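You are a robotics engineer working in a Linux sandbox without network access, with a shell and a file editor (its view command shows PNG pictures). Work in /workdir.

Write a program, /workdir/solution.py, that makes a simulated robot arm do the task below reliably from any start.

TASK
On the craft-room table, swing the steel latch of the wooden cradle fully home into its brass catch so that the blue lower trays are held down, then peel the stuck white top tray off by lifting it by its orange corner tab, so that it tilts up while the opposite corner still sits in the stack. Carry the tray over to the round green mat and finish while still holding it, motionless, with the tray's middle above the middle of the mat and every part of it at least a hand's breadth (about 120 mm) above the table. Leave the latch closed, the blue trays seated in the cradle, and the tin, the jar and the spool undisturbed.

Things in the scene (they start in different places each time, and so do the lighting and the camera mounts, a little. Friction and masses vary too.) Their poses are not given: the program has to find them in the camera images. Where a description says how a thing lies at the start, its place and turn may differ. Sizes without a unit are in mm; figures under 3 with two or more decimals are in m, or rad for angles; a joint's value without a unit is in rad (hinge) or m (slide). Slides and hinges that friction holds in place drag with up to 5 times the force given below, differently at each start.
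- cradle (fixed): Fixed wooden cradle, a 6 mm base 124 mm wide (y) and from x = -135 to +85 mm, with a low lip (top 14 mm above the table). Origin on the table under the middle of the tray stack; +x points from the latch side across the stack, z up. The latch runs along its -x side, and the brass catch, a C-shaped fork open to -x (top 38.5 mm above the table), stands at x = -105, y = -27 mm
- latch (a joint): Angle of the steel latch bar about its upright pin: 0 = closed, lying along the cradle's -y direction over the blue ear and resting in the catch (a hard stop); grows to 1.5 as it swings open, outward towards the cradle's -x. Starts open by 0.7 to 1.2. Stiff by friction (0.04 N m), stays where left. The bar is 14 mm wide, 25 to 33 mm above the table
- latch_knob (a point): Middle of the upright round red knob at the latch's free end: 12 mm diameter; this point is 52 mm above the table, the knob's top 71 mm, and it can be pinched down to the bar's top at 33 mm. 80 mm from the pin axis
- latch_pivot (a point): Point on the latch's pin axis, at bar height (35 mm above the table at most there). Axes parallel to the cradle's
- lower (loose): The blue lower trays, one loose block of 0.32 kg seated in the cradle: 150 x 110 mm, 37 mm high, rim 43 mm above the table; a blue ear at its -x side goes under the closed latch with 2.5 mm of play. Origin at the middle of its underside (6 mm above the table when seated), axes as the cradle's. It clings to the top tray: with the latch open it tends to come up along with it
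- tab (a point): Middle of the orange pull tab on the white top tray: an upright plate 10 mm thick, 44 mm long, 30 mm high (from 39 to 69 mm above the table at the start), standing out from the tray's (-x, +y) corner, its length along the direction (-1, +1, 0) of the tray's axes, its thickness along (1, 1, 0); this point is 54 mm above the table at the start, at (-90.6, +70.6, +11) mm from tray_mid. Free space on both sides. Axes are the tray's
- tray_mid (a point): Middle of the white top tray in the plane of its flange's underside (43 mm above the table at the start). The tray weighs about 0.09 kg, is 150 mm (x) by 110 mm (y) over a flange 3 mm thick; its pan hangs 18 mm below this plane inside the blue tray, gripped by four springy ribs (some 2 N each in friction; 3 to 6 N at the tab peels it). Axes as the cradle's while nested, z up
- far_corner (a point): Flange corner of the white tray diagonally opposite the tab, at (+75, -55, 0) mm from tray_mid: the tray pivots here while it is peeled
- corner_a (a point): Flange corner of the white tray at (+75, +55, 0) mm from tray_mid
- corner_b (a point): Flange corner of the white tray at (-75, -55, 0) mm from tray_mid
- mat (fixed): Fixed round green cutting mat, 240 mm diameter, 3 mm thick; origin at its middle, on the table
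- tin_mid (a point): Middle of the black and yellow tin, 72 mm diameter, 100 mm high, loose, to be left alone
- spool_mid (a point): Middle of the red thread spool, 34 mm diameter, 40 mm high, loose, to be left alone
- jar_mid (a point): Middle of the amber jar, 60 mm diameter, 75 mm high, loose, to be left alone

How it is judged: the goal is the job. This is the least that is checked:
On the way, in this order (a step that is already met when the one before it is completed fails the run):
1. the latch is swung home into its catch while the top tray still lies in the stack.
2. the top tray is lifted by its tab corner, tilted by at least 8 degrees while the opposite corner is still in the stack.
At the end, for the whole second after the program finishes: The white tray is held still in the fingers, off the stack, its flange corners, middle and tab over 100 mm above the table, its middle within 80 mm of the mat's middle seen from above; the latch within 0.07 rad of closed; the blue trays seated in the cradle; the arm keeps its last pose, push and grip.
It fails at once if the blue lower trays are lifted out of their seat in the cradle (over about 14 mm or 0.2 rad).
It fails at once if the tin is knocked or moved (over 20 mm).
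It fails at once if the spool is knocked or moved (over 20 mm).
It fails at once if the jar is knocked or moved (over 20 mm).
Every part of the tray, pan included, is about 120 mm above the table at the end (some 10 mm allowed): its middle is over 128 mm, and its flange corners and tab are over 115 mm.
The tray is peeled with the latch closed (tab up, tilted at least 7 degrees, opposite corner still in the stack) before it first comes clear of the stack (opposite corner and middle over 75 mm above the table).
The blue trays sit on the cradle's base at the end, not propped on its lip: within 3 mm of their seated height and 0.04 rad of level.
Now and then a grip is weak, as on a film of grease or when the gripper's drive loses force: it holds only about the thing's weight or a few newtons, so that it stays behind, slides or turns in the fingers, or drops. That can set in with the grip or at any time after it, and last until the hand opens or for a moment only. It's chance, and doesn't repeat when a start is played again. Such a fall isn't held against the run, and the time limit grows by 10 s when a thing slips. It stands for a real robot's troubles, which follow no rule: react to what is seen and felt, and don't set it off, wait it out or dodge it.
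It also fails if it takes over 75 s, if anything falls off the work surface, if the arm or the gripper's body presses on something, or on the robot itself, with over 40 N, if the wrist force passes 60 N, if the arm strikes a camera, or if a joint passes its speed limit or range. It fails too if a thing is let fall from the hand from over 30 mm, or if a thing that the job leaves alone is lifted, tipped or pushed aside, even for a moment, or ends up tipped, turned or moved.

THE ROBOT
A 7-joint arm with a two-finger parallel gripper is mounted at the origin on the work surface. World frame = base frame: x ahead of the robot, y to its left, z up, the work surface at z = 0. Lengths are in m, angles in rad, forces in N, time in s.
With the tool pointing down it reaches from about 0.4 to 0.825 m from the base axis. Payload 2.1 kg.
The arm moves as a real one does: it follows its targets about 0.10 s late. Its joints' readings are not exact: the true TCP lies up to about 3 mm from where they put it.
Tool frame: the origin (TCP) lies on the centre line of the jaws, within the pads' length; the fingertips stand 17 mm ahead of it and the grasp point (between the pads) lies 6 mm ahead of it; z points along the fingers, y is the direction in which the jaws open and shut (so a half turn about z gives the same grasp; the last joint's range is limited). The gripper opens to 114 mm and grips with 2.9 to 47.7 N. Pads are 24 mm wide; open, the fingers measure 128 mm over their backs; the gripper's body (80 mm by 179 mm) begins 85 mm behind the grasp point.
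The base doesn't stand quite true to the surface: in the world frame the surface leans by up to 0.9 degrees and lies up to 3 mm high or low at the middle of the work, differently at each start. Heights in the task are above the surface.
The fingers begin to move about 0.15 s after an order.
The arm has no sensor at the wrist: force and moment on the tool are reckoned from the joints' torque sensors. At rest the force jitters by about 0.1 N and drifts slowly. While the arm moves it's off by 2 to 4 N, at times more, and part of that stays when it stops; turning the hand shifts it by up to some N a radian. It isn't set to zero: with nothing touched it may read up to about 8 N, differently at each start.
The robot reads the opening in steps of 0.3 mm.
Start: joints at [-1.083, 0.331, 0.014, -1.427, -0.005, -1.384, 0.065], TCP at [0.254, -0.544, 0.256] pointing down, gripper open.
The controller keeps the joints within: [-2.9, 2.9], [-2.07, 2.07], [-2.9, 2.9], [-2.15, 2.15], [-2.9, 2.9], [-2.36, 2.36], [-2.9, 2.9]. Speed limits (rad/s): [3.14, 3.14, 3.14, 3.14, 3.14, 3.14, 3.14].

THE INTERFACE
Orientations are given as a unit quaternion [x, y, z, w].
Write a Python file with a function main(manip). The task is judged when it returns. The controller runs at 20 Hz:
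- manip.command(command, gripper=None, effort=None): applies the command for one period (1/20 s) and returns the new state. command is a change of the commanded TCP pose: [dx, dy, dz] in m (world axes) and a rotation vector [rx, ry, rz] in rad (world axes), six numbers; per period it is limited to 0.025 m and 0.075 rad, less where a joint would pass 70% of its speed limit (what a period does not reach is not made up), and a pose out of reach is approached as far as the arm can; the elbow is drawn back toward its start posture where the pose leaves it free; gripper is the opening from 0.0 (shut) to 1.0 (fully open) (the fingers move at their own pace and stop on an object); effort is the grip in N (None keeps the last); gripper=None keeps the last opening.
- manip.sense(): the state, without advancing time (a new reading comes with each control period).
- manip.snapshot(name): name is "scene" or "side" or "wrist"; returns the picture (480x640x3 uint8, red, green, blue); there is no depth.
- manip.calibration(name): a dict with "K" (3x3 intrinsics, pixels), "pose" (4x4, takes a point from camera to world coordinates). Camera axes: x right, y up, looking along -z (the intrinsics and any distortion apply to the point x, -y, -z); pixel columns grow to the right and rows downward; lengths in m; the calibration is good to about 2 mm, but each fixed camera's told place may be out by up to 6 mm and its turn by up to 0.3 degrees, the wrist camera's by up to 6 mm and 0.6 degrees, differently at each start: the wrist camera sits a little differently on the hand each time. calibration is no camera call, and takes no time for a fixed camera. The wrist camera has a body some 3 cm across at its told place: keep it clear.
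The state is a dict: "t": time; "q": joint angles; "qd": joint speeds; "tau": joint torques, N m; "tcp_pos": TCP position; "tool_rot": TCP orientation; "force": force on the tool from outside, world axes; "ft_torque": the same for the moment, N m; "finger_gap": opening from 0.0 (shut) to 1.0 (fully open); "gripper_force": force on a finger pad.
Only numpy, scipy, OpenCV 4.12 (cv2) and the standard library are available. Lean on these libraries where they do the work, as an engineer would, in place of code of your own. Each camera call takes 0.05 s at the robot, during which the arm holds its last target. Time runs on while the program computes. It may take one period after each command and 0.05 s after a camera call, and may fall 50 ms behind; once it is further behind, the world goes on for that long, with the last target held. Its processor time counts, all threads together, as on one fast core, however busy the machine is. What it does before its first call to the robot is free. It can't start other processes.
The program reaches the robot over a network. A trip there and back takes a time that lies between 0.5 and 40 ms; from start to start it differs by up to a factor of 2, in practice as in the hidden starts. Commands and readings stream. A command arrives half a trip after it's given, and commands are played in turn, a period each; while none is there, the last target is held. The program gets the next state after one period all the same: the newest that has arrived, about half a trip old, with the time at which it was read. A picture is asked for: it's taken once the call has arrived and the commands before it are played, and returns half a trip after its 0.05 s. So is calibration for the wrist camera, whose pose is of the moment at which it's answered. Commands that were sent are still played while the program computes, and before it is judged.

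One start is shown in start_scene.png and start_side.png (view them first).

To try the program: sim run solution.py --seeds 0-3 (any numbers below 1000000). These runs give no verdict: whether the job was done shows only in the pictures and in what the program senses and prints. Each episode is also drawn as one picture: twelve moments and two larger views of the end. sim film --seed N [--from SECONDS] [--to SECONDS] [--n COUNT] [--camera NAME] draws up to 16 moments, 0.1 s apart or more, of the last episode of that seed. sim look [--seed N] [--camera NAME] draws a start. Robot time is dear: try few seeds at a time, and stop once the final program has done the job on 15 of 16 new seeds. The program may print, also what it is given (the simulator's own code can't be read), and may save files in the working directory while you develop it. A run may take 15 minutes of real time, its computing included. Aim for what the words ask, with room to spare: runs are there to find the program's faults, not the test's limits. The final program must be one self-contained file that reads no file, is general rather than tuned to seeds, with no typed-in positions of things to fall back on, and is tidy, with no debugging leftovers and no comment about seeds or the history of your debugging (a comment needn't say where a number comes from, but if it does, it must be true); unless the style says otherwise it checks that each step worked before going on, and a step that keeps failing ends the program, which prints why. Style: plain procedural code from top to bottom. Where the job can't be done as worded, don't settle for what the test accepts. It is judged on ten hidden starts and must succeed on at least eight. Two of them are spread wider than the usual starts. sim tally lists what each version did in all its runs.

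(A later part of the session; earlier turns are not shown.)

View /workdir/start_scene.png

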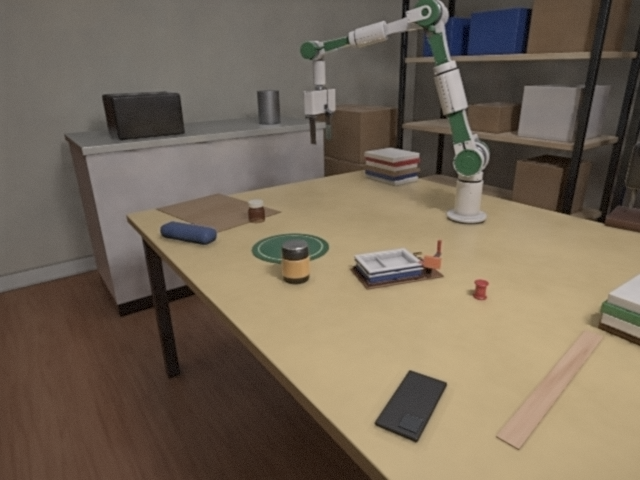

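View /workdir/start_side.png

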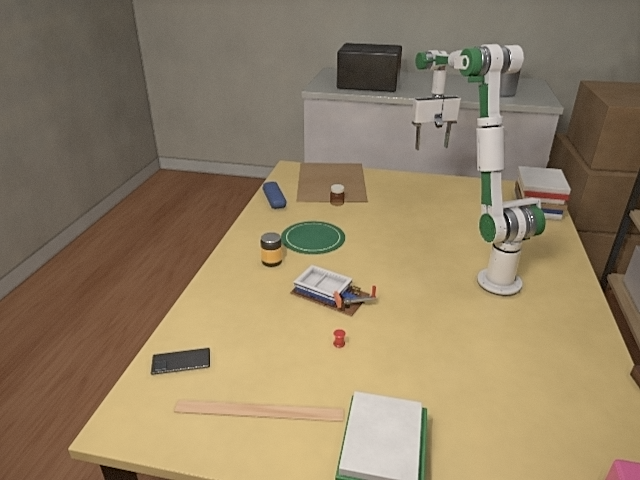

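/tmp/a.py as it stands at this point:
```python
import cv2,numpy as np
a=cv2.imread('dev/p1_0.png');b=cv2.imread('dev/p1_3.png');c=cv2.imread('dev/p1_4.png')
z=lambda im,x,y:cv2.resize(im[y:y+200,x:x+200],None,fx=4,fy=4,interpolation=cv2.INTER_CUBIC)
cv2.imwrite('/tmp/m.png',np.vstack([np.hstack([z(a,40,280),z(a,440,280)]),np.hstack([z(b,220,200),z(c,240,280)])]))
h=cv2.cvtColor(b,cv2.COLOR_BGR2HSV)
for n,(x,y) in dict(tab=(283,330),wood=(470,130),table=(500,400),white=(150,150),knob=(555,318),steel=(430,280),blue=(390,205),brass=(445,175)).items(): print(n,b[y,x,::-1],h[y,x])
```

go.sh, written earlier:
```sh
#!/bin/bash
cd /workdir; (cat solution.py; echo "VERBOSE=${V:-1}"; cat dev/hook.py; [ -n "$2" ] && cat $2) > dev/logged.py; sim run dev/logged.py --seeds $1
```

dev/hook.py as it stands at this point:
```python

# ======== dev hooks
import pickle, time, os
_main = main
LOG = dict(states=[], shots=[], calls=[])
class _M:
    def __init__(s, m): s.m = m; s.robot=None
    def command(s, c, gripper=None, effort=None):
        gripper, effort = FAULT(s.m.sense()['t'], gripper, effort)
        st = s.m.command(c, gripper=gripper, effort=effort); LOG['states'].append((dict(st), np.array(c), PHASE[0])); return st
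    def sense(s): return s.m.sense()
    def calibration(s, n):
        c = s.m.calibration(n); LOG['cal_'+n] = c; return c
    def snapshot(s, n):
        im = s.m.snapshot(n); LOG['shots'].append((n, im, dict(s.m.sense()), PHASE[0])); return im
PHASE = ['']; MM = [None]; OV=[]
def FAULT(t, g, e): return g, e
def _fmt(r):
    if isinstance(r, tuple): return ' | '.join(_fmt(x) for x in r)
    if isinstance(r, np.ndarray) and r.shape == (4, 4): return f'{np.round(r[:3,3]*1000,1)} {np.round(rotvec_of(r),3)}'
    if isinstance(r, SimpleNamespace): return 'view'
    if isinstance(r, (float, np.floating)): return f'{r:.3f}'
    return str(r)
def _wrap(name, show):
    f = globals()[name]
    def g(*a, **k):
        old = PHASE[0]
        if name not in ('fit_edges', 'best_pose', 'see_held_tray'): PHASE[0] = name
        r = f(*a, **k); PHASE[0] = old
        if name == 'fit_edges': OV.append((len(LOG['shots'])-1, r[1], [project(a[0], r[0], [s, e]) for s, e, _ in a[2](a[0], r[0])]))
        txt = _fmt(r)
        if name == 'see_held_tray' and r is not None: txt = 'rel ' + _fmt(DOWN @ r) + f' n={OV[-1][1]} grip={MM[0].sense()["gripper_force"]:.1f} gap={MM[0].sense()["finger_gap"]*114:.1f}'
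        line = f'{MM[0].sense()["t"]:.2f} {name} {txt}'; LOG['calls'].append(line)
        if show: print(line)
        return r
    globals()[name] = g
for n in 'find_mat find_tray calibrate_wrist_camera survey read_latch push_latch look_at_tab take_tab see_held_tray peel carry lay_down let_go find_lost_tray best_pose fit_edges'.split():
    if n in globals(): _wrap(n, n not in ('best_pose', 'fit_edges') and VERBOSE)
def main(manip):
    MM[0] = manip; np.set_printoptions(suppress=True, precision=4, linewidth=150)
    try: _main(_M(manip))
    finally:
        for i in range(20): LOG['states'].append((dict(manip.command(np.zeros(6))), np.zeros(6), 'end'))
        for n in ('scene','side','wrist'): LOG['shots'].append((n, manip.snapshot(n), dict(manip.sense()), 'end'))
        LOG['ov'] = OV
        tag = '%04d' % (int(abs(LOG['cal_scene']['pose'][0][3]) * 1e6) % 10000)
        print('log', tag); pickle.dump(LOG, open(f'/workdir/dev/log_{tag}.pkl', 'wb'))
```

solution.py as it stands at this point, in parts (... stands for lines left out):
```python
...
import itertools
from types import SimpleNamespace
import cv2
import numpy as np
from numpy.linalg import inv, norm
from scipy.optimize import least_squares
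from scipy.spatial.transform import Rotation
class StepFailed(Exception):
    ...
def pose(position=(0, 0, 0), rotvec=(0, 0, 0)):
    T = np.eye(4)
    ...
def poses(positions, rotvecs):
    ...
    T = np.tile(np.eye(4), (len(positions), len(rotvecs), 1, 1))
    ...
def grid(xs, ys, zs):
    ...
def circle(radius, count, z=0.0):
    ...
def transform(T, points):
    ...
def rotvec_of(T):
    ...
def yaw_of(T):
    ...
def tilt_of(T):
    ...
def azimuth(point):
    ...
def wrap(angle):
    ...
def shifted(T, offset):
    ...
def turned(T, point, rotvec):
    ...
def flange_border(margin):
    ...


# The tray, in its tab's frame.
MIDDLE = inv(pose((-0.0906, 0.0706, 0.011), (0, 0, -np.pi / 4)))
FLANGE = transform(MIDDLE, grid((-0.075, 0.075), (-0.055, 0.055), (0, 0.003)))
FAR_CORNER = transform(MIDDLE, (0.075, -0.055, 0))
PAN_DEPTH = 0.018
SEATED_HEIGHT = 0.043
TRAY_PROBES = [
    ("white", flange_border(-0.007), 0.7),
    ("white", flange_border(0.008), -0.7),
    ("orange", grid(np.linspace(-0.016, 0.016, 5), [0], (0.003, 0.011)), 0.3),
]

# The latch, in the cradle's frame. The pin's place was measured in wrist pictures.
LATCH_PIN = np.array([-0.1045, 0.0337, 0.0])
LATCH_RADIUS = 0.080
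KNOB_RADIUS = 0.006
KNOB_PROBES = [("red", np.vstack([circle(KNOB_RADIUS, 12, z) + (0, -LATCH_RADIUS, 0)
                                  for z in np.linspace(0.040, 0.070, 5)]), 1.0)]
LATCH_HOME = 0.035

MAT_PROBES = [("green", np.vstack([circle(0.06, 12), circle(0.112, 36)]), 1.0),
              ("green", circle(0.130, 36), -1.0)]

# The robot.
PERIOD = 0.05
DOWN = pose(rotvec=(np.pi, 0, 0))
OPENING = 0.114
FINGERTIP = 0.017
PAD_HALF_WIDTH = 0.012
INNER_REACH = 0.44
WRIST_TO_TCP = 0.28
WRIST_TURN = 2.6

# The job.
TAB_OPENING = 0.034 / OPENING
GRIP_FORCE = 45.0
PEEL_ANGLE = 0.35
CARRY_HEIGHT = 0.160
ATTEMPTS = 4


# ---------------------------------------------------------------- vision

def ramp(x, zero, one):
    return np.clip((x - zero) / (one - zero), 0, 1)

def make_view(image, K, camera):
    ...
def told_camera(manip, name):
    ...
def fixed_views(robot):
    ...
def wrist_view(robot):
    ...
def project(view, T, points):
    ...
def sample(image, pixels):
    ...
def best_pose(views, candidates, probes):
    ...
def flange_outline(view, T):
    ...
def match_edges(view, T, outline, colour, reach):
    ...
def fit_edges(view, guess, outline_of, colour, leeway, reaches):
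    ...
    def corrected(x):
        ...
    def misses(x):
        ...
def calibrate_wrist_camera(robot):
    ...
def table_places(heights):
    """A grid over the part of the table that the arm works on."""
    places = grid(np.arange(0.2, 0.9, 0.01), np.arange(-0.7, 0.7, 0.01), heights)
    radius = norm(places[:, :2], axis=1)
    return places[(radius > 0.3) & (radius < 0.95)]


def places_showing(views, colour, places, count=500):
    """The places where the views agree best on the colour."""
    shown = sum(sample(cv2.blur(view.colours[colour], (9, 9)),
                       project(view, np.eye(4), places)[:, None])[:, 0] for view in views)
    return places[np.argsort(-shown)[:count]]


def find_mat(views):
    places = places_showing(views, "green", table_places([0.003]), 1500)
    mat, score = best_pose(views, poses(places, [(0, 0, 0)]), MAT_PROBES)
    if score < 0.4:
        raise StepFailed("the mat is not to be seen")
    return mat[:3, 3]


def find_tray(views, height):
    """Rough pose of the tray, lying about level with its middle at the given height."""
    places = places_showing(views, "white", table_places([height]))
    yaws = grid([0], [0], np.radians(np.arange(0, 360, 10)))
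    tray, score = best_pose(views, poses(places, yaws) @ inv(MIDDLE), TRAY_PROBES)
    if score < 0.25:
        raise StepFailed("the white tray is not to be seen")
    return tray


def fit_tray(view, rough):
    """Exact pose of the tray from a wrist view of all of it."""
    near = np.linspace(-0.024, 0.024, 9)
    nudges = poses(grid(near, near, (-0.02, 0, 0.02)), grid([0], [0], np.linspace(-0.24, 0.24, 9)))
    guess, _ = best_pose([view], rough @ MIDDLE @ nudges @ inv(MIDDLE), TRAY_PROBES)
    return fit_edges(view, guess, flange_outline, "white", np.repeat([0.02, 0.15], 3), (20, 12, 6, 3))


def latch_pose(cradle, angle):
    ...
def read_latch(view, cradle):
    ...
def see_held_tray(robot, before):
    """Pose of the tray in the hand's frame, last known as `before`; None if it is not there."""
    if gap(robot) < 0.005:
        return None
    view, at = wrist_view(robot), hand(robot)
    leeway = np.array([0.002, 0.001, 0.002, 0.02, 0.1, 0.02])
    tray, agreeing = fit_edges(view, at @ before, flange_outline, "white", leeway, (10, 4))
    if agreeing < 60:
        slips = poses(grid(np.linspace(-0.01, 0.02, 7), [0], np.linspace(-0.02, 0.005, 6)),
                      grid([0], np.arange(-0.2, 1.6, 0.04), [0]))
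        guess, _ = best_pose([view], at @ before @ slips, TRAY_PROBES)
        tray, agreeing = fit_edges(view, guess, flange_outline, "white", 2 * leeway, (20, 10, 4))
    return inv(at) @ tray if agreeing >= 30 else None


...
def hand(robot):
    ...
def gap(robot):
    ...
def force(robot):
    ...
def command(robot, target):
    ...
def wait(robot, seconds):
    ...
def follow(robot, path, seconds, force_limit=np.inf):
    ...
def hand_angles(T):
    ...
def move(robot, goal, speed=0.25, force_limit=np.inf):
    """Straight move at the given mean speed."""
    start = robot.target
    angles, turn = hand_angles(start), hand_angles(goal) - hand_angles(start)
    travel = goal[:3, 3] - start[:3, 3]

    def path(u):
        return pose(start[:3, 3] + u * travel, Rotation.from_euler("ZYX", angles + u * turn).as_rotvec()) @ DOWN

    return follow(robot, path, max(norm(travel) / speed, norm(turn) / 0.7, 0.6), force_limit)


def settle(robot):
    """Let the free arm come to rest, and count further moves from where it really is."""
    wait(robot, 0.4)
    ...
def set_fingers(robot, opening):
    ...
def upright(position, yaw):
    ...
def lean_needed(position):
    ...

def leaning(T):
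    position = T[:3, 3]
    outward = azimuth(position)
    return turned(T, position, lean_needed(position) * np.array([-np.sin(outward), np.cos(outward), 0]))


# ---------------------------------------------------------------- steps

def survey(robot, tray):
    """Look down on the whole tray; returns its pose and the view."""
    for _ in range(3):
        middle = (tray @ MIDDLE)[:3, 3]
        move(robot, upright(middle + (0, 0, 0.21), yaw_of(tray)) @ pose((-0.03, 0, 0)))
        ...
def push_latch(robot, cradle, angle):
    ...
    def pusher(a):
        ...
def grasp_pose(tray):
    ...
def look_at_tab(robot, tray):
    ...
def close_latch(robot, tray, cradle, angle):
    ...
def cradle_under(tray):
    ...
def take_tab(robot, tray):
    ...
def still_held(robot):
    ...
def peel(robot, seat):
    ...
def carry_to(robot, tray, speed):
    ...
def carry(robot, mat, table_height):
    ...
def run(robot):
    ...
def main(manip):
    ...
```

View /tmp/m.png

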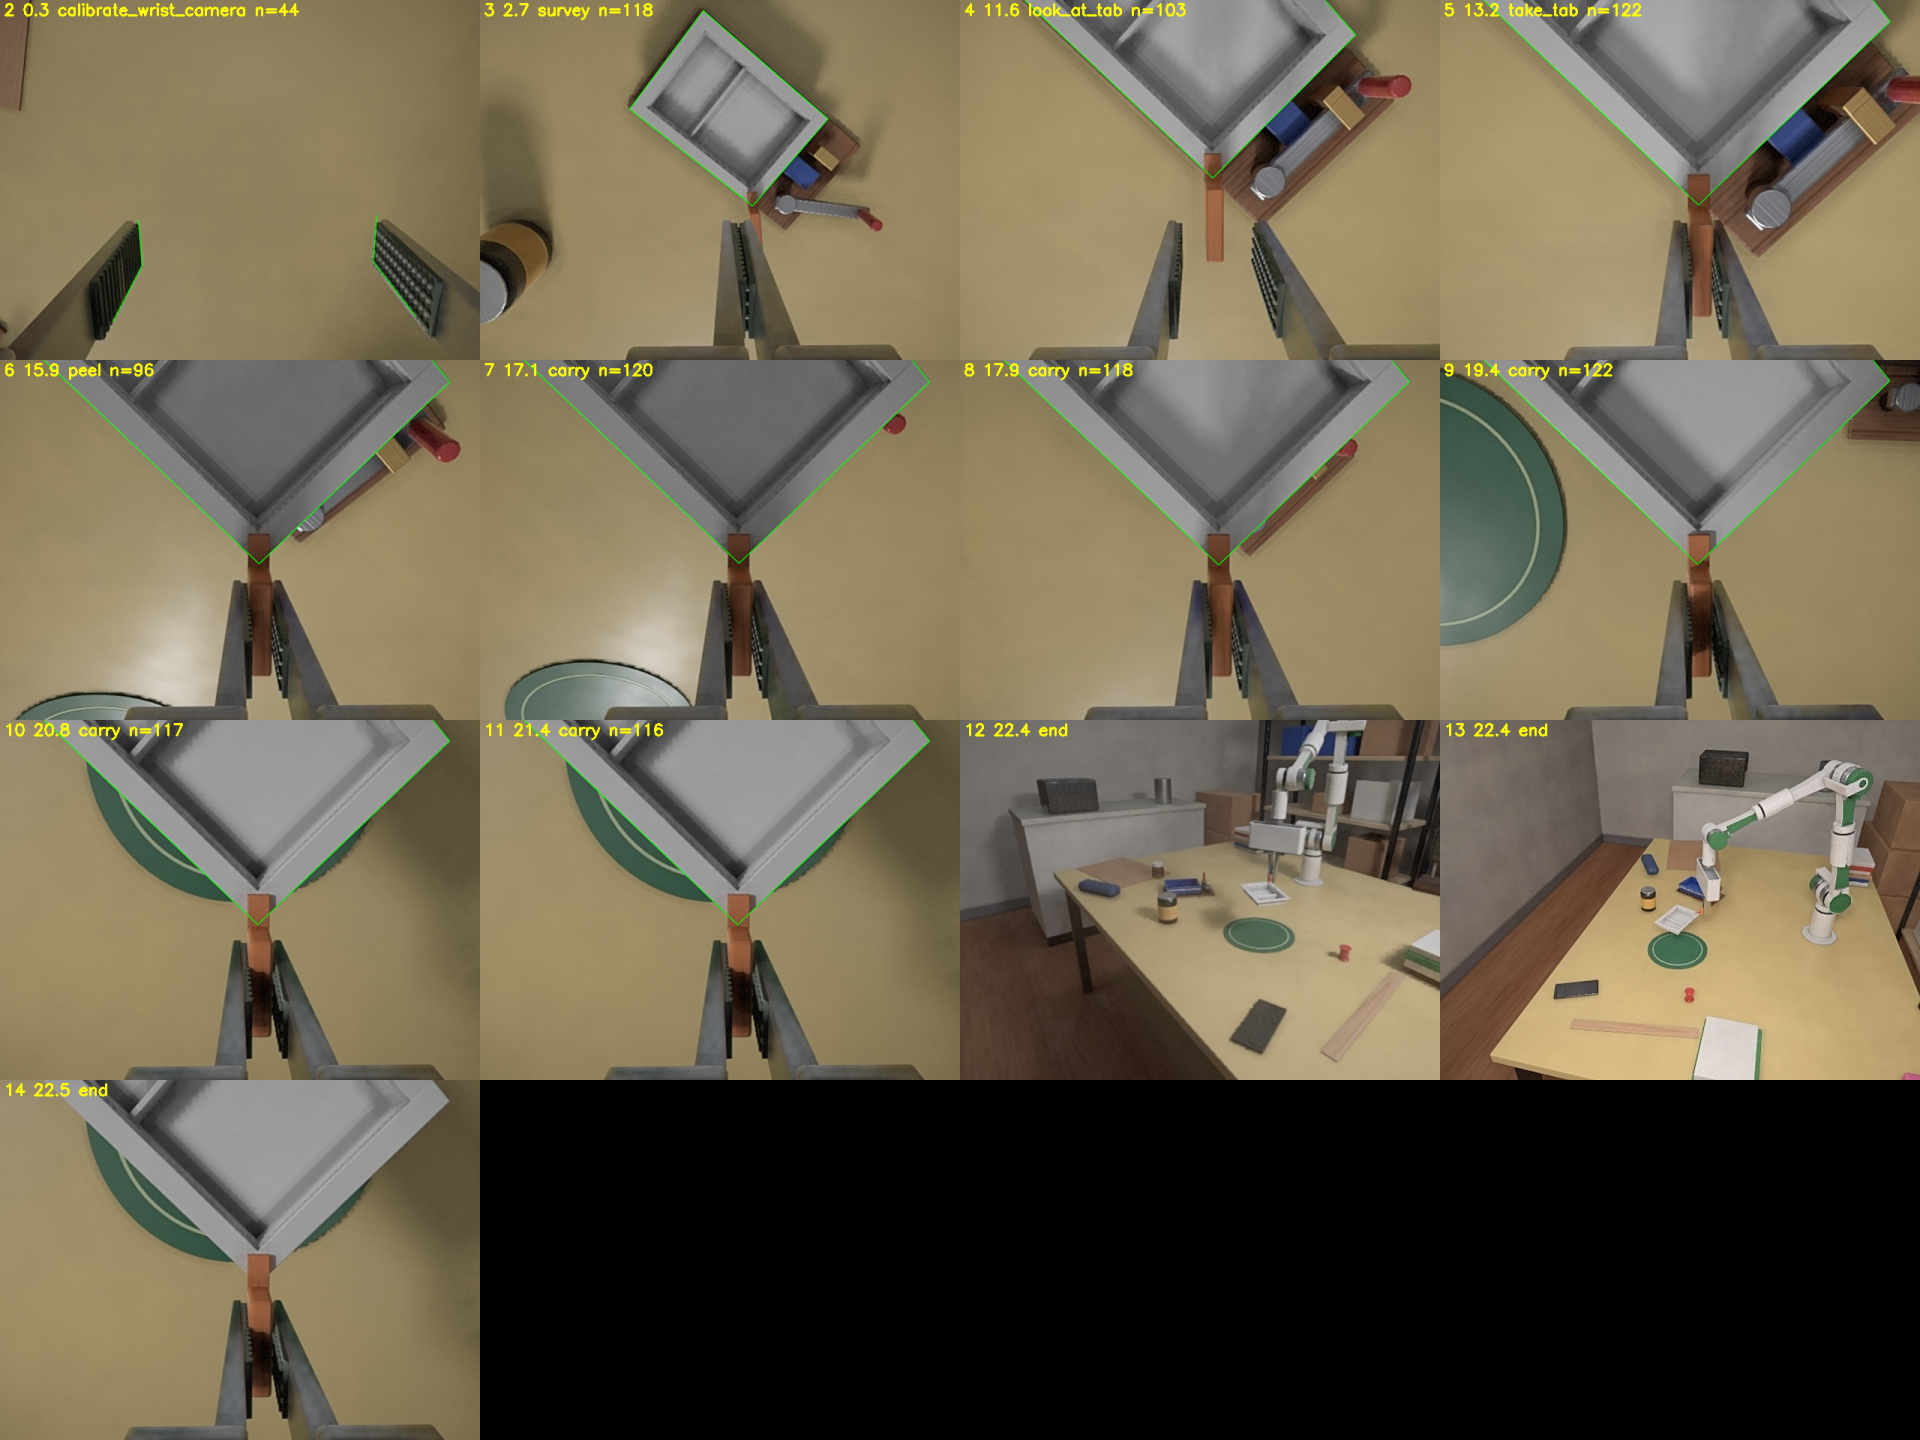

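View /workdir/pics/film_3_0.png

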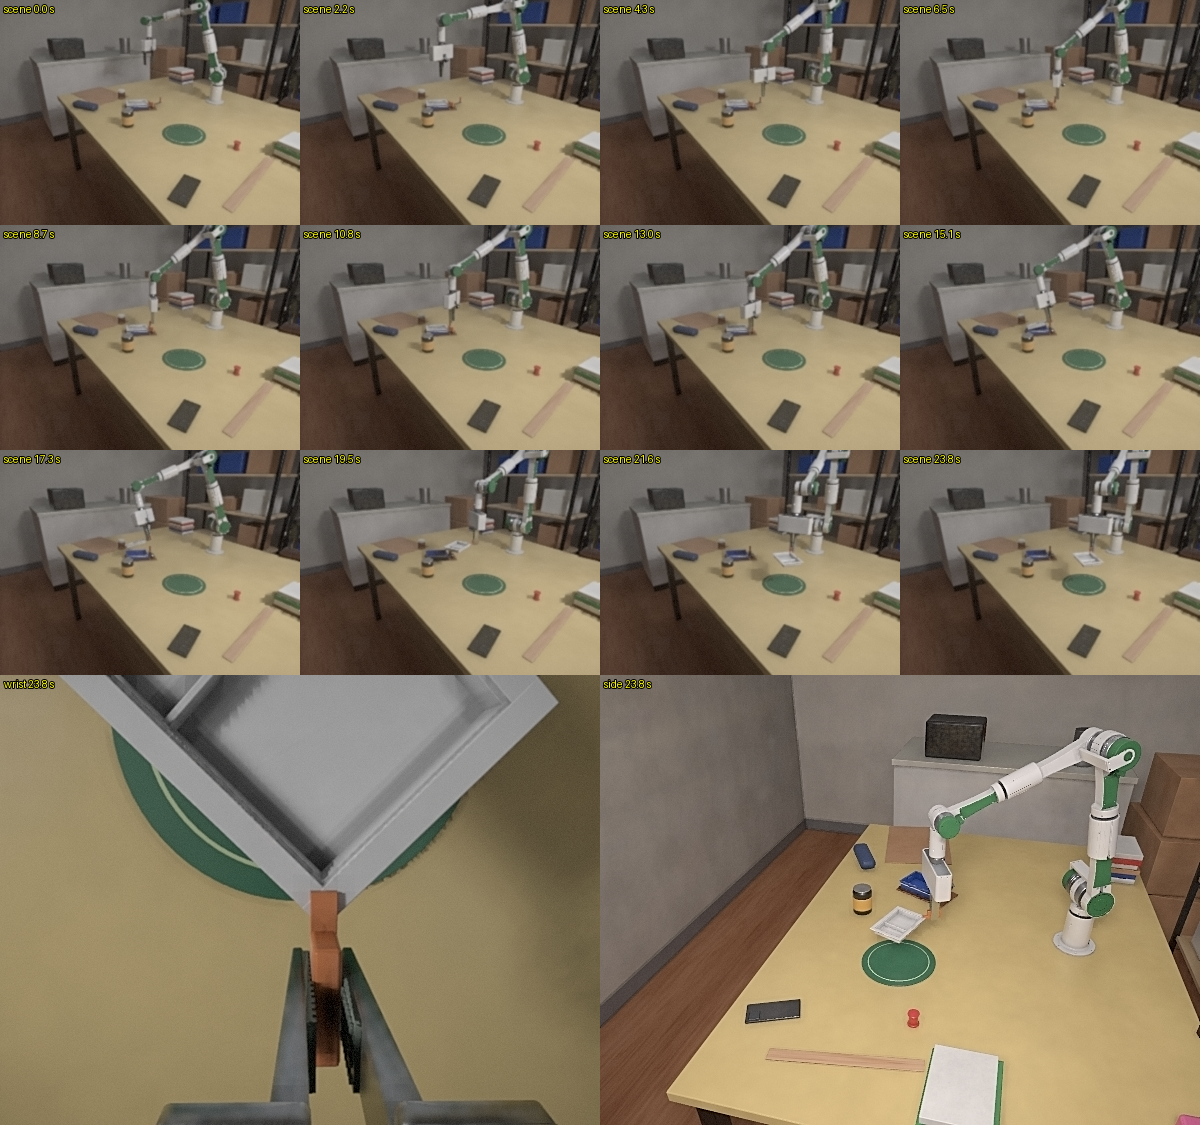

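```bash
cd /workdir; cat > /tmp/a.py <<'E'
import pickle,numpy as np
from scipy.spatial.transform import Rotation as R
np.set_printoptions(suppress=True,precision=3,linewidth=200,floatmode='fixed')
L=pickle.load(open('dev/log_1595.pkl','rb'))
r0=None
for s,u,ph in L['states']:
    if 7.8<s['t']<10:
        r=R.from_quat(s['tool_rot']); r0=r0 if r0 is not None else r
        print(f"{s['t']:.2f}",s['q'],(r*r0.inv()).as_rotvec(),u[:3]*1000,np.round(s['tau'],1))
E
python3 /tmp/a.py; sim film --seed 0 --from 13.2 --to 17.2 --n 12 --camera side
```

```text
7.84 [-0.372  0.287  0.005 -1.947 -0.004 -0.915  0.128] [0.000 0.000 0.000] [ 0.362 -0.170 -0.002] [  1.200 -16.300  -1.200  17.100  -0.200   2.500   0.200]
7.89 [-0.371  0.287  0.004 -1.946 -0.004 -0.915  0.127] [-0.000 -0.000  0.000] [ 0.362 -0.170 -0.002] [  1.600 -16.100  -1.100  17.100  -0.100   2.300   0.100]
7.94 [-0.370  0.288  0.003 -1.945 -0.004 -0.915  0.127] [-0.001 -0.001  0.001] [ 0.362 -0.170 -0.002] [  2.000 -16.400  -0.700  17.300   0.100   2.200   0.100]
7.99 [-0.369  0.289  0.002 -1.943 -0.004 -0.915  0.127] [-0.002 -0.001  0.002] [ 0.362 -0.170 -0.002] [  2.100 -16.200  -0.400  17.300   0.200   2.200   0.200]
8.04 [-0.368  0.290  0.001 -1.942 -0.005 -0.915  0.126] [-0.002 -0.001  0.003] [ 0.362 -0.170 -0.002] [  1.700 -16.000  -1.000  17.000  -0.000   2.000   0.100]
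8.09 [-0.367  0.291  0.001 -1.941 -0.005 -0.915  0.126] [-0.003 -0.000  0.004] [ 0.362 -0.170 -0.002] [  1.500 -16.000  -1.000  17.100   0.000   2.100   0.200]
8.14 [-0.366  0.292 -0.000 -1.940 -0.006 -0.915  0.125] [-0.004 -0.000  0.005] [ 0.362 -0.170 -0.002] [  1.600 -16.000  -1.000  17.400  -0.100   2.300   0.200]
8.19 [-0.365  0.293 -0.001 -1.939 -0.006 -0.916  0.125] [-0.004  0.000  0.005] [ 0.362 -0.170 -0.002] [  2.000 -16.000  -0.500  17.100   0.300   2.100   0.100]
8.24 [-0.364  0.294 -0.002 -1.937 -0.005 -0.916  0.124] [-0.003 -0.000  0.004] [ 0.362 -0.170 -0.002] [  2.600 -15.600   0.100  17.300   0.500   2.300   0.300]
8.29 [-0.363  0.294 -0.004 -1.936 -0.004 -0.917  0.124] [-0.003 -0.000  0.004] [ 0.362 -0.170 -0.002] [  2.800 -15.300   0.400  17.100   0.600   2.500   0.100]
8.34 [-0.362  0.295 -0.005 -1.935 -0.003 -0.917  0.124] [-0.003 -0.001  0.003] [ 0.362 -0.170 -0.002] [  3.200 -15.000   0.700  16.900   0.700   2.500   0.200]
8.39 [-0.362  0.296 -0.006 -1.933 -0.002 -0.917  0.123] [-0.002 -0.001  0.003] [ 0.362 -0.170 -0.002] [  3.300 -15.200   0.800  17.200   0.800   2.600   0.200]
8.44 [-0.361  0.297 -0.007 -1.932 -0.001 -0.918  0.123] [-0.002 -0.001  0.003] [ 0.362 -0.170 -0.002] [  3.300 -15.100   0.800  17.000   0.800   2.500   0.100]
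8.49 [-0.360  0.298 -0.008 -1.931 -0.000 -0.918  0.122] [-0.002 -0.001  0.003] [ 0.362 -0.170 -0.002] [  3.100 -15.100   0.600  16.500   0.800   2.400   0.100]
8.54 [-0.359  0.299 -0.008 -1.930  0.000 -0.919  0.122] [-0.001 -0.001  0.003] [ 0.362 -0.170 -0.002] [  3.100 -14.900   0.500  16.900   0.600   2.600   0.200]
8.59 [-0.359  0.299 -0.009 -1.929  0.001 -0.920  0.122] [-0.001  0.000  0.003] [ 0.362 -0.170 -0.002] [  3.200 -14.700   0.600  17.000   0.800   2.700   0.100]
8.64 [-0.358  0.300 -0.010 -1.928  0.001 -0.921  0.121] [-0.000  0.001  0.002] [ 0.362 -0.170 -0.002] [  3.200 -14.400   0.900  17.000   0.800   3.000   0.200]
8.69 [-0.357  0.301 -0.011 -1.927  0.002 -0.922  0.121] [0.000 0.002 0.002] [ 0.362 -0.170 -0.002] [  3.300 -14.200   0.900  17.200   0.900   3.100   0.100]
8.74 [-0.356  0.302 -0.012 -1.926  0.002 -0.923  0.121] [0.001 0.002 0.002] [ 0.362 -0.170 -0.002] [  3.100 -14.000   0.800  17.400   0.800   3.400   0.100]
8.79 [-0.356  0.302 -0.013 -1.925  0.003 -0.924  0.120] [0.001 0.003 0.002] [ 0.362 -0.170 -0.002] [  3.100 -13.900   0.800  17.400   0.700   3.400   0.100]
8.84 [-0.355  0.303 -0.014 -1.924  0.003 -0.925  0.120] [0.001 0.004 0.002] [ 0.362 -0.170 -0.002] [  2.900 -13.700   0.900  17.600   0.600   3.700   0.100]
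8.89 [-0.354  0.304 -0.015 -1.923  0.004 -0.926  0.120] [0.002 0.005 0.002] [-0.036  0.019  0.000] [  3.000 -13.800   0.700  17.700   0.600   3.800   0.200]
8.94 [-0.354  0.304 -0.016 -1.923  0.004 -0.927  0.119] [0.002 0.005 0.002] [-0.215  0.114  0.001] [  3.100 -13.600   0.900  17.700   0.700   3.800   0.100]
8.99 [-0.353  0.304 -0.017 -1.923  0.004 -0.927  0.119] [0.002 0.005 0.002] [-0.480  0.256  0.003] [  3.100 -14.300   0.900  17.300   0.700   3.800   0.100]
9.04 [-0.352  0.304 -0.018 -1.923  0.005 -0.927  0.119] [0.002 0.005 0.002] [-0.751  0.400  0.005] [  3.200 -16.400   1.000  16.400   0.800   4.100   0.200]
9.09 [-0.351  0.304 -0.019 -1.923  0.005 -0.926  0.119] [0.001 0.005 0.002] [-0.965  0.515  0.006] [  3.300 -19.500   1.100  14.800   0.900   4.200   0.100]
9.14 [-0.350  0.304 -0.020 -1.923  0.005 -0.926  0.118] [0.001 0.005 0.002] [-1.083  0.577  0.007] [  3.400 -22.500   1.200  13.300   0.900   4.300   0.200]
9.19 [-0.348  0.304 -0.021 -1.924  0.005 -0.924  0.118] [0.001 0.003 0.002] [-1.083  0.577  0.007] [  3.700 -22.100   1.200  12.600   1.000   4.100   0.100]
9.24 [-0.347  0.302 -0.023 -1.926  0.005 -0.921  0.118] [-0.001  0.001  0.002] [-0.965  0.515  0.006] [  3.600 -22.300   1.100  12.500   1.000   3.700   0.200]
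9.29 [-0.346  0.301 -0.024 -1.928  0.006 -0.918  0.118] [-0.002 -0.001  0.003] [-0.751  0.400  0.005] [  3.700 -22.600   1.000  11.700   1.000   3.000   0.100]
9.34 [-0.344  0.300 -0.024 -1.929  0.007 -0.916  0.118] [-0.001 -0.003  0.003] [-0.480  0.256  0.003] [  2.500 -23.100  -0.100  11.000   0.600   2.400   0.100]
9.39 [-0.343  0.298 -0.024 -1.931  0.011 -0.914  0.117] [ 0.001 -0.006  0.003] [-0.215  0.114  0.001] [  2.100 -23.600  -0.600  11.400   0.400   2.100   0.200]
9.44 [-0.341  0.297 -0.021 -1.933  0.016 -0.912  0.115] [ 0.005 -0.010  0.007] [-0.036  0.019  0.000] [  2.600 -23.100   0.200  11.500   0.300   2.100   0.200]
9.49 [-0.336  0.296 -0.018 -1.934  0.016 -0.909  0.114] [ 0.005 -0.012  0.014] [0.000 0.000 0.254] [ -0.400 -23.500  -1.700  10.800   0.100   1.100   0.100]
9.54 [-0.335  0.296 -0.019 -1.935  0.016 -0.906  0.112] [ 0.004 -0.015  0.017] [0.000 0.000 1.520] [  1.600 -23.600  -1.200  10.700  -0.100   1.100   0.200]
9.59 [-0.336  0.294 -0.022 -1.935  0.015 -0.911  0.118] [ 0.003 -0.011  0.008] [0.000 0.000 3.401] [  1.400 -23.800  -1.500  11.000  -0.600   1.400   0.200]
9.64 [-0.336  0.291 -0.024 -1.935  0.014 -0.917  0.114] [ 0.003 -0.008  0.010] [0.000 0.000 5.318] [  1.900 -24.500  -1.000  12.900  -0.200   0.900   0.100]
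9.69 [-0.336  0.285 -0.026 -1.934  0.013 -0.928  0.114] [ 0.004 -0.003  0.008] [0.000 0.000 6.837] [  2.100 -25.100  -0.800  15.200  -0.100   0.800   0.200]
9.74 [-0.336  0.278 -0.028 -1.930  0.013 -0.946  0.115] [0.006 0.004 0.007] [0.000 0.000 7.669] [  1.000 -24.700  -1.800  15.300  -0.600   1.000   0.200]
9.79 [-0.336  0.269 -0.030 -1.924  0.012 -0.963  0.115] [0.005 0.005 0.006] [0.000 0.000 7.669] [  1.500 -23.500  -1.200  15.900  -0.300   1.400   0.300]
9.84 [-0.335  0.259 -0.031 -1.916  0.012 -0.977  0.115] [0.004 0.001 0.005] [0.000 0.000 6.837] [  0.900 -21.800  -1.600  14.700  -0.600   1.200   0.200]
9.89 [-0.334  0.250 -0.032 -1.908  0.011 -0.989  0.115] [ 0.002 -0.003  0.005] [0.000 0.000 5.318] [  2.200 -20.800  -0.200  14.900   0.000   1.500   0.200]
9.94 [-0.333  0.242 -0.033 -1.901  0.011 -1.003  0.116] [ 0.001 -0.004  0.006] [0.000 0.000 3.401] [  1.700 -20.400  -0.800  14.500  -0.300   1.200   0.200]
9.99 [-0.331  0.236 -0.034 -1.895  0.011 -1.014  0.116] [ 0.001 -0.004  0.006] [0.000 0.000 1.520] [  1.800 -20.600  -0.700  15.400  -0.000   1.600   0.300]
picture: /workdir/pics/part_0_0.png
```

View /workdir/pics/part_0_0.png

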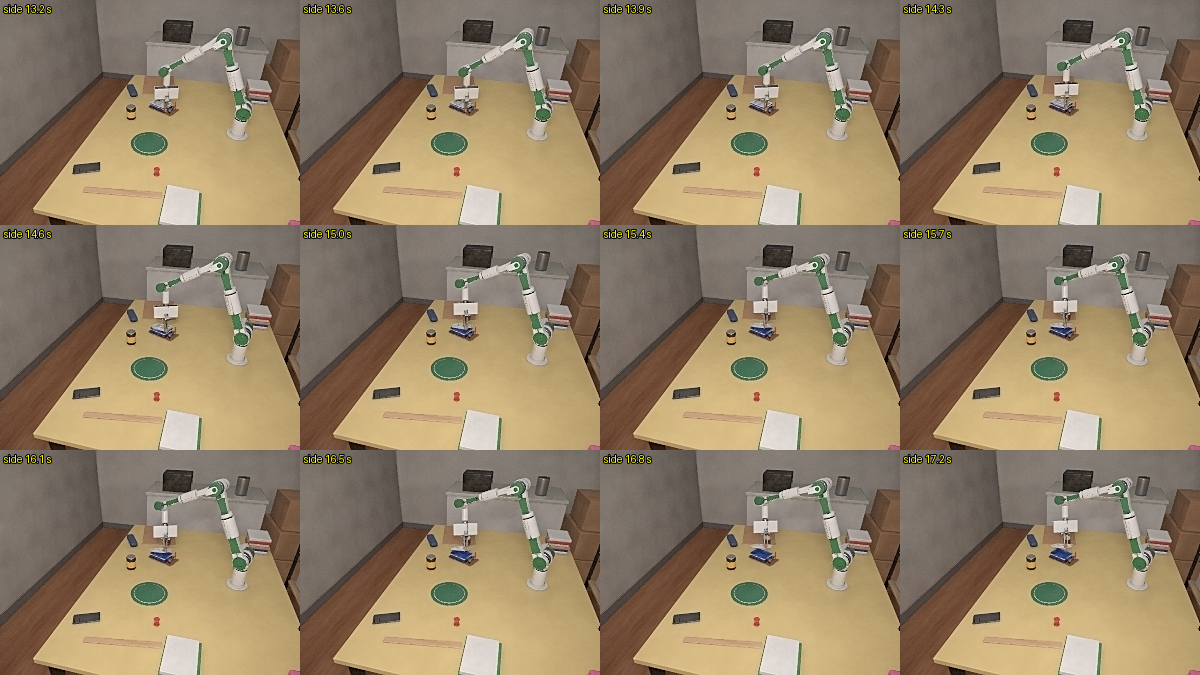

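```bash
cd /workdir; cat > dev/kin.py <<'E'
import pickle,numpy as np
from scipy.spatial.transform import Rotation as R
from scipy.optimize import least_squares
np.set_printoptions(precision=4,suppress=True)
D=[s for s,_,_ in pickle.load(open('dev/log_1595.pkl','rb'))['states']][::5]
Q=np.array([d['q'] for d in D]);P=np.array([d['tcp_pos'] for d in D])
def A(Q):
    M=R.identity(len(Q));o=[M.as_matrix()]
    for i,(ax,sg) in enumerate(zip('zyzyzy',(1,1,1,-1,1,-1))):
        M=M*R.from_euler(ax,sg*Q[:,i]);o.append(M.as_matrix())
    return np.concatenate(o,2)
a=A(Q).reshape(-1,21);x=np.linalg.solve(a.T@a+1e-7*np.eye(21),a.T@P.ravel());print(x.reshape(-1,3),abs(a@x-P.ravel()).max())
for q2 in np.arange(-.2,.5,.1):print(round(q2,1),A(np.array([[0,q2,0,-2.15,0,-(np.pi-q2-2.15),0]]))[0]@x)
E
python3 dev/kin.py
python3 - <<'E'
import re
s=open('/workdir/solution.py').read()
a=s.index('# ---------------------------------------------------------------- steps')
s=s[:a]+'''# ---------------------------------------------------------------- finding the tray

def survey(robot, tray):
    """Look down on the whole tray; returns its pose and the view."""
    robot.opening = TAB_OPENING
    for _ in range(4):
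        middle = (tray @ MIDDLE)[:3, 3]
        move(robot, upright(middle + (0, 0, SURVEY_HEIGHT), yaw_of(tray)) @ pose((-0.025, 0, 0)))
        settle(robot)
        view = wrist_view(robot)
        tray, agreeing = fit_tray(view, tray)
        if agreeing >= 55:
            if best_pose([view], tray[None], TAB_PROBES)[1] > 0.3:
                return tray, view
            tray = tray @ MIDDLE @ pose(rotvec=(0, 0, np.pi)) @ inv(MIDDLE)
    raise StepFailed("the tray and its tab cannot be made out")


def grasp_pose(tray):
    """Fingertips level with the tab's lower edge, pads across its middle."""
    lean = lean_needed(tray[:3, 3]) * np.cos(yaw_of(tray) - azimuth(tray[:3, 3]))
    return tray @ pose((0.002, 0, -0.014), (0, lean, 0)) @ pose((0, 0, FINGERTIP)) @ DOWN


def look_at_tab(robot, tray):
    """Hover over the tab; returns the tray's pose as seen from there, and the view."""
    if abs(wrap(yaw_of(tray) - azimuth(tray[:3, 3]))) > WRIST_TURN or tilt_of(tray) > 0.7:
        raise StepFailed("the tab lies where the hand cannot take it")
    robot.opening = TAB_OPENING
    move(robot, grasp_pose(tray) @ pose((0, 0, -0.05)))
    settle(robot)
    view = wrist_view(robot)
    tray, agreeing = fit_edges(view, tray, flange_outline, "white", np.repeat([0.001, 0.004], 3), (10, 4))
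    if agreeing < 35:
        raise StepFailed("the tray is not where it was seen a moment ago")
    return tray, view


def cradle_under(tray):
    return tray @ MIDDLE @ pose((0, 0, -SEATED_HEIGHT))


def in_stack(tray, seat):
    """Whether the tray's far corner is down in the blue trays, as it was when seated."""
    offset = transform(tray, FAR_CORNER) - transform(seat, FAR_CORNER)
    return norm(offset[:2]) < 0.02 and abs(offset[2]) < PAN_DEPTH


# ---------------------------------------------------------------- the latch

def push_latch(robot, cradle, angle):
    """Swing the latch home with the edge of the shut fingers, then lift the hand off it."""
    def pusher(a):
        behind_knob = (-KNOB_RADIUS - PAD_HALF_WIDTH, -LATCH_RADIUS, 0.050 + FINGERTIP)
        return leaning(latch_pose(cradle, a) @ pose(behind_knob) @ DOWN)

    start, nearly_home = angle + 0.16, 0.05
    inward = cradle[:3, 0]
    robot.opening = 0.0
    move(robot, shifted(pusher(start), (0, 0, 0.04)))
    settle(robot)
    if move(robot, pusher(start), speed=0.06, force_limit=12):
        follow(robot, lambda u: pusher(start + u * (nearly_home - start)), 0.6 + 1.8 * start, force_limit=25)
        wait(robot, 0.2)
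        loads = []
        while len(loads) < 30 and (len(loads) < 10 or loads[-1] - loads[4] < 5):
            command(robot, shifted(robot.target, 0.0004 * inward))
            loads.append(-force(robot) @ inward)
        move(robot, shifted(robot.target, -0.01 * inward))
    move(robot, shifted(robot.target, (0, 0, 0.05)))


def close_latch(robot, tray, cradle, angle):
    """Push until the camera shows the latch home; returns the tray as seen from over its tab."""
    for _ in range(3):
        push_latch(robot, cradle, angle)
        tray, view = look_at_tab(robot, tray)
        angle = read_latch(view, cradle)
        if angle < LATCH_HOME:
            return tray
        print(f"the latch is still {angle:.2f} rad open")
    raise StepFailed("the latch does not go home")


# ---------------------------------------------------------------- peeling and carrying

def slip_within(before, after, limits):
    slip = inv(before) @ after
    return norm(slip[:3, 3]) < limits[0] and norm(rotvec_of(slip)) < limits[1]


def grip_holds(robot, allowed_slip):
    """Whether the tray is at rest in the hand, within the allowed slip of how it was taken."""
    for _ in range(3):
        wait(robot, 0.2)
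        before, robot.held = robot.held, see_held_tray(robot, robot.held)
        if robot.held is None or not slip_within(robot.taken, robot.held, allowed_slip):
            return False
        if slip_within(before, robot.held, AT_REST):
            return True
    return False


def take_tab(robot, tray):
    """Pinch the tab; True if it is between the pads."""
    if not move(robot, grasp_pose(tray), speed=0.06, force_limit=12):
        return False
    wait(robot, 0.15)
    set_fingers(robot, 0.0)
    robot.taken = robot.held = inv(hand(robot)) @ tray
    return gap(robot) < 1.5 * TAB_THICKNESS and grip_holds(robot, FIRM)


def peel(robot, seat):
    """Raise the tab on an arc about the far corner; True if the tray came up with it."""
    start, tray = robot.target, robot.target @ robot.taken
    corner = transform(tray, FAR_CORNER)
    swing = max(PEEL_ANGLE - tilt_of(inv(seat) @ tray), 0) * seat[:3, 1]
    return (follow(robot, lambda u: turned(start, corner, u * swing), 2.5, force_limit=25)
            and grip_holds(robot, FIRM))


def lift(robot):
    """Take the tray straight up off what it rests on."""
    return (move(robot, shifted(robot.target, (0, 0, 0.04)), speed=0.04, force_limit=25)
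            and grip_holds(robot, FIRM))


def place_on_mat(mat, seat):
    """Pose of the tray lying on the mat's middle, its tab towards the robot.

    Where that is too close to reach, the tab is swung towards the cradle's side.
    """
    radius, length = norm(mat[:2]), norm(MIDDLE[:2, 3])
    swing = np.arccos(np.clip((radius ** 2 + length ** 2 - INNER_REACH ** 2) / (2 * radius * length), 0, 1))
    yaw = azimuth(mat) + swing * np.sign(azimuth(mat) - azimuth(seat[:3, 3]))
    level = pose(rotvec=(0, 0, yaw))
    middle = np.r_[mat[:2], cradle_under(seat)[2, 3] + MAT_THICKNESS + PAN_DEPTH]
    return shifted(level, middle - (level @ MIDDLE)[:3, 3])


def carry(robot, source, on_mat):
    """Level the tray and take it round the base to hover over the mat, watching the grip."""
    def polar(tray):
        outward = azimuth(tray[:3, 3])
        return np.array([norm(tray[:2, 3]), outward, wrap(yaw_of(tray) - outward)])

    def clearance(at):
        return transform(at @ robot.held, UNDERSIDE)[:, 2].min() - transform(on_mat, UNDERSIDE)[0, 2]

    def go_to(share):
        radius, outward, turn = polar(source) + share * (polar(on_mat) - polar(source))
        radius = max(radius, INNER_REACH)
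        goal = pose((radius * np.cos(outward), radius * np.sin(outward), 0), (0, 0, outward + turn)) @ inv(robot.taken)
        move(robot, shifted(goal, (0, 0, CARRY_CLEARANCE - clearance(goal))), speed=0.13)
        return grip_holds(robot, USABLE)

    legs = int(np.ceil(norm(on_mat[:2, 3] - source[:2, 3]) / CARRY_LEG))
    if not all(go_to(share) for share in np.linspace(0, 1, legs + 1)):
        return False
    for _ in range(3):
        wait(robot, 0.2)
        if not grip_holds(robot, USABLE):
            return False
        off_middle = norm((hand(robot) @ robot.held @ MIDDLE - on_mat @ MIDDLE)[:2, 3])
        if off_middle < 0.03 and clearance(hand(robot)) > CARRY_CLEARANCE - 0.012:
            return True
        robot.target = hand(robot)
        if not go_to(1):
            return False
    return False


# ---------------------------------------------------------------- after a slip

def lay_down(robot, source, on_mat):
    """Put a tray that has slipped back where it came from or, if it has left there, on the mat."""
    rest = source if norm(robot.target[:2, 3] - source[:2, 3]) < 0.06 else on_mat
    if robot.held is not None:
        # A steeply hanging tray would jam on its far corner, so first swing down about that.
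        tray = hand(robot) @ robot.held
        steepness = max(tilt_of(tray) - 0.5, 0)
        lowered = turned(tray, transform(tray, FAR_CORNER), -steepness * tray[:3, 1])
        if steepness > 0:
            move(robot, shifted(robot.target, lowered[:3, 3] - tray[:3, 3]), speed=0.1, force_limit=15)
    goal = grasp_pose(rest)
    if rest is on_mat:
        move(robot, shifted(goal, (0, 0, robot.target[2, 3] - goal[2, 3])), speed=0.13, force_limit=20)
    move(robot, shifted(goal, (0, 0, 0.003)), speed=0.06, force_limit=15)
    wait(robot, 0.2)


def find_tray_again(robot, seat):
    """Let go, back away and find the tray wherever it now lies; returns its pose and the view."""
    set_fingers(robot, TAB_OPENING)
    move(robot, robot.target @ pose((0, 0, -0.04)))
    table = cradle_under(seat)[2, 3]
    above = np.r_[transform(robot.target, (0.07, 0, 0))[:2], table + SEATED_HEIGHT + SURVEY_HEIGHT]
    move(robot, upright(above, yaw_of(robot.target)))
    settle(robot)
    views = [wrist_view(robot)] + fixed_views(robot)
    return survey(robot, find_tray(views, table + np.array([PAN_DEPTH, SEATED_HEIGHT])))


# ---------------------------------------------------------------- the job

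def run(robot):
    views = fixed_views(robot)
    mat = find_mat(views)
    tray = find_tray(views, [SEATED_HEIGHT])
    calibrate_wrist_camera(robot)

    tray, view = survey(robot, tray)
    cradle = cradle_under(tray)
    seat = tray = close_latch(robot, tray, cradle, read_latch(view, cradle))
    on_mat = place_on_mat(mat, seat)

    for _ in range(ATTEMPTS):
        if (take_tab(robot, tray) and (not in_stack(tray, seat) or peel(robot, seat))
                and lift(robot) and carry(robot, tray, on_mat)):
            print("done: holding the tray over the mat")
            return
        print("the grip on the tab did not hold")
        if robot.opening == 0 and gap(robot) > TAB_THICKNESS / 2:
            lay_down(robot, tray, on_mat)
        tray, view = find_tray_again(robot, seat)
        tray, _ = look_at_tab(robot, tray)
    raise StepFailed("the tray keeps slipping")


def main(manip):
    robot = SimpleNamespace(manip=manip, opening=1.0)
    robot.target = hand(robot)
    try:
        run(robot)
    except StepFailed as failure:
        print("stopped:", failure)
'''
s=s.replace('''SEATED_HEIGHT = 0.043
TRAY_PROBES = [
    ("white", flange_border(-0.007), 0.7),
    ("white", flange_border(0.008), -0.7),
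    ("orange", grid(np.linspace(-0.016, 0.016, 5), [0], (0.003, 0.011)), 0.3),
]
''','''UNDERSIDE = transform(MIDDLE, grid((-0.075, 0.075), (-0.055, 0.055), [-PAN_DEPTH]))
SEATED_HEIGHT = 0.043
TAB_THICKNESS = 0.010

# Probes are (colour, points, weight): a negative weight marks where the colour must not be.
TAB_POINTS = grid(np.linspace(-0.016, 0.016, 5), [0], (0.003, 0.011))
TAB_PROBES = [("orange", TAB_POINTS, 1.0)]
TRAY_PROBES = [("white", flange_border(-0.007), 0.7),
               ("white", flange_border(0.008), -0.7),
               ("orange", TAB_POINTS, 0.3)]
''')
s=s.replace("MAT_PROBES = [","MAT_THICKNESS = 0.003\nMAT_PROBES = [")
s=s.replace('''CARRY_HEIGHT = 0.160
ATTEMPTS = 4
''','''SURVEY_HEIGHT = 0.23
CARRY_CLEARANCE = 0.140
CARRY_LEG = 0.15
ATTEMPTS = 4

# Limits on the tray's slip in the hand, as (m, rad).
AT_REST = (0.002, 0.02)
FIRM = (0.007, 0.1)
USABLE = (0.010, 0.5)
''')
s=s.replace('''def find_tray(views, height):
    """Rough pose of the tray, lying about level with its middle at the given height."""
    places = places_showing(views, "white", table_places([height]))''','''def find_tray(views, heights):
    """Rough pose of the tray, lying about level with its middle at one of the given heights."""
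    places = places_showing(views, "white", table_places(heights), 500 * len(heights))''')
s=s.replace("places, count=500)","places, count)").replace("if score < 0.25:","if score < 0.15:")
s=s.replace("near = np.linspace(-0.024, 0.024, 9)","near = np.linspace(-0.042, 0.042, 13)")
s=s.replace("if gap(robot) < 0.005:","if gap(robot) < TAB_THICKNESS / 2:")
s=s.replace("norm(turn) / 0.7, 0.6)","abs(turn[0]) / 0.7, norm(turn[1:]) / 0.35, 0.6)")
open('/workdir/solution.py','w').write(s)
E
sed -i 's/find_lost_tray/find_tray_again lift/; s/ let_go//' dev/hook.py
cat > dev/watch.py <<'E'
_cmd=_M.command; CNT=[0]
def _c(s,c,gripper=None,effort=None):
    st=_cmd(s,c,gripper,effort)
    if PHASE[0] in('peel','lift'):
        CNT[0]+=1
        if CNT[0]%6==0: s.snapshot('scene')
    return st
_M.command=_c
E
dev/go.sh 1,3 dev/watch.py
```

```text
[[ 0.      0.      0.1068]
 [ 0.      0.0332  0.1068]
 [-0.      0.0332  0.2375]
 [ 0.     -0.0337  0.2375]
 [-0.     -0.0337  0.2258]
 [ 0.     -0.018   0.2258]
 [ 0.     -0.018   0.3232]] 2.464070036900523e-08
-0.2 [ 0.3251 -0.0369  0.1889]
-0.1 [ 0.3532 -0.0369  0.1549]
0.0 [ 0.3779 -0.0369  0.1184]
0.1 [ 0.3987 -0.0369  0.0795]
0.2 [ 0.4156 -0.0369  0.0387]
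0.3 [ 0.4283 -0.0369 -0.0035]
0.4 [ 0.4368 -0.0369 -0.0468]
seed 1: stopped at 27.03 s: the program stopped with an error, or used up its computing time (27.03 s, 0.31 s of it while the program computed)
  peaks (forces smoothed over 0.04 s; joint_speed as a share of its limit): {'wrist_N': 8.69, 'joint_speed': 0.51}
  printed:
    Traceback (most recent call last):
      File "/workdir/dev/logged.py", line 698, in main
        try: _main(_M(manip))
             ~~~~~^^^^^^^^^^^
      File "/workdir/dev/logged.py", line 654, in main
        run(robot)
        ~~~^^^^^^^
      File "/workdir/dev/logged.py", line 645, in run
        tray, view = find_tray_again(robot, seat)
                     ~~~~~~~~~~~~~~~^^^^^^^^^^^^^
      File "/workdir/dev/logged.py", line 686, in g
        r = f(*a, **k); PHASE[0] = old
      File "/workdir/dev/logged.py", line 621, in find_tray_again
        return survey(robot, find_tray(views, table + np.array([PAN_DEPTH, SEATED_HEIGHT])))
                             ~~~~~~~~~^^^^^^^^^^^^^^^^^^^^^^^^^^^^^^^^^^^^^^^^^^^^^^^^^^^^^
      File "/workdir/dev/logged.py", line 686, in g
        r = f(*a, **k); PHASE[0] = old
      File "/workdir/dev/logged.py", line 292, in find_tray
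        tray, score = best_pose(views, poses(places, yaws) @ inv(MIDDLE), TRAY_PROBES)
                      ~~~~~~~~~^^^^^^^^^^^^^^^^^^^^^^^^^^^^^^^^^^^^^^^^^^^^^^^^^^^^^^^
      File "/workdir/dev/logged.py", line 686, in g
        r = f(*a, **k); PHASE[0] = old
      File "/workdir/dev/logged.py", line 192, in best_pose
        score = sum(weight * sample(view.colours[colour], project(view, candidates, points)).mean(1)
                ~~~^^^^^^^^^^^^^^^^^^^^^^^^^^^^^^^^^^^^^^^^^^^^^^^^^^^^^^^^^^^^^^^^^^^^^^^^^^^^^^^^^
      File "/workdir/dev/logged.py", line 192, in <genexpr>
        score = sum(weight * sample(view.colours[colour], project(view, candidates, points)).mean(1)
                             ~~~~~~^^^^^^^^^^^^^^^^^^^^^^^^^^^^^^^^^^^^^^^^^^^^^^^^^^^^^^^^^
      File "/workdir/dev/logged.py", line 187, in sample
        return cv2.remap(image, pixels.astype(np.float32), None, cv2.INTER_LINEAR)
               ~~~~~~~~~^^^^^^^^^^^^^^^^^^^^^^^^^^^^^^^^^^^^^^^^^^^^^^^^^^^^^^^^^^
    cv2.error: OpenCV(4.12.0) /io/opencv/modules/imgproc/src/imgwarp.cpp:1713: error: (-215:Assertion failed) dst.cols < SHRT_MAX && dst.rows < SHRT_MAX && src.cols < SHRT_MAX && src.rows < SHRT_MAX in function 'remap'
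    
    0.10 find_mat [ 0.64  -0.05   0.003]
    0.29 find_tray [490.7 205.4  54. ] [ 0.     0.    -0.436]
    0.34 calibrate_wrist_camera None
    4.00 survey [488.4 195.5  55.7] [-0.014  0.017 -0.377] | view
    4.00 read_latch 1.160
    11.55 push_latch None
    13.10 look_at_tab [488.  196.   54.4] [-0.013  0.019 -0.377] | view
    13.10 read_latch -0.025
    14.95 see_held_tray rel [-2.1  0.2 -2.2] [-0.002  0.002 -0.002] n=122 grip=44.9 gap=9.8
    14.95 take_tab True
    18.16 see_held_tray rel [-2.   0.2 -3. ] [ 0.002 -0.006 -0.004] n=98 grip=44.9 gap=9.8
    18.16 peel True
    19.67 see_held_tray rel [-2.   0.2 -3. ] [ 0.001 -0.003 -0.003] n=121 grip=44.9 gap=9.8
    19.67 lift True
    20.97 see_held_tray rel [-1.4 -1.2  1.9] [-0.005  0.061  0.007] n=94 grip=44.9 gap=9.8
    21.22 see_held_tray rel [ 1.8 -3.1 15.8] [-0.008  0.222  0.02 ] n=77 grip=44.9 gap=9.8
    21.22 carry False
    the grip on the tab did not hold
    23.32 lay_down None
    log 0580
seed 3: ran (28.09 s, 0.2 s of it while the program computed)
  peaks (forces smoothed over 0.04 s; joint_speed as a share of its limit): {'wrist_N': 10.83, 'joint_speed': 0.48}
  printed:
    0.10 find_mat [ 0.52  -0.19   0.003]
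    0.30 find_tray [539.4 200.6  54. ] [ 0.     0.    -0.785]
    0.36 calibrate_wrist_camera None
    3.96 survey [527.6 192.2  51.3] [ 0.016 -0.017 -0.714] | view
    3.96 read_latch 1.030
    11.41 push_latch None
    12.96 look_at_tab [527.4 191.3  50.3] [ 0.017 -0.015 -0.715] | view
    12.96 read_latch -0.020
    14.81 see_held_tray rel [-1.3  0.2 -2. ] [ 0.002  0.006 -0.008] n=116 grip=44.9 gap=9.8
    14.81 take_tab True
    18.02 see_held_tray rel [-1.5  0.3 -3.5] [ 0.006 -0.009 -0.013] n=87 grip=32.2 gap=9.8
    18.02 peel True
    19.52 see_held_tray rel [-0.8 -0.1 -4.5] [ 0.007  0.059 -0.012] n=107 grip=45.0 gap=9.8
    19.77 see_held_tray rel [-0.9 -0.1 -4.8] [ 0.006  0.06  -0.012] n=106 grip=45.0 gap=9.8
    19.77 lift True
    21.02 see_held_tray rel [-0.6  0.2 -1.9] [ 0.001  0.082 -0.01 ] n=110 grip=45.0 gap=9.8
    21.28 see_held_tray rel [-0.5  0.3 -1.5] [-0.     0.087 -0.01 ] n=111 grip=45.0 gap=9.8
    22.58 see_held_tray rel [-1.1  0.6 -4.1] [ 0.006  0.055 -0.013] n=115 grip=45.0 gap=9.8
    22.83 see_held_tray rel [-1.1  0.6 -4.3] [ 0.007  0.052 -0.013] n=115 grip=45.0 gap=9.8
    24.03 see_held_tray rel [-1.1  0.4 -3.6] [ 0.004  0.063 -0.012] n=113 grip=45.0 gap=9.8
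    25.18 see_held_tray rel [-0.8  0.5 -3.1] [ 0.002  0.074 -0.01 ] n=112 grip=45.0 gap=9.8
    25.63 see_held_tray rel [-0.9  0.6 -3.5] [ 0.004  0.068 -0.012] n=112 grip=45.0 gap=9.8
    25.63 carry True
    done: holding the tray over the mat
    log 1834
seed 1 drawn, picture: /workdir/pics/film_5_1.png
seed 3 drawn, picture: /workdir/pics/film_5_3.png
2 run
```

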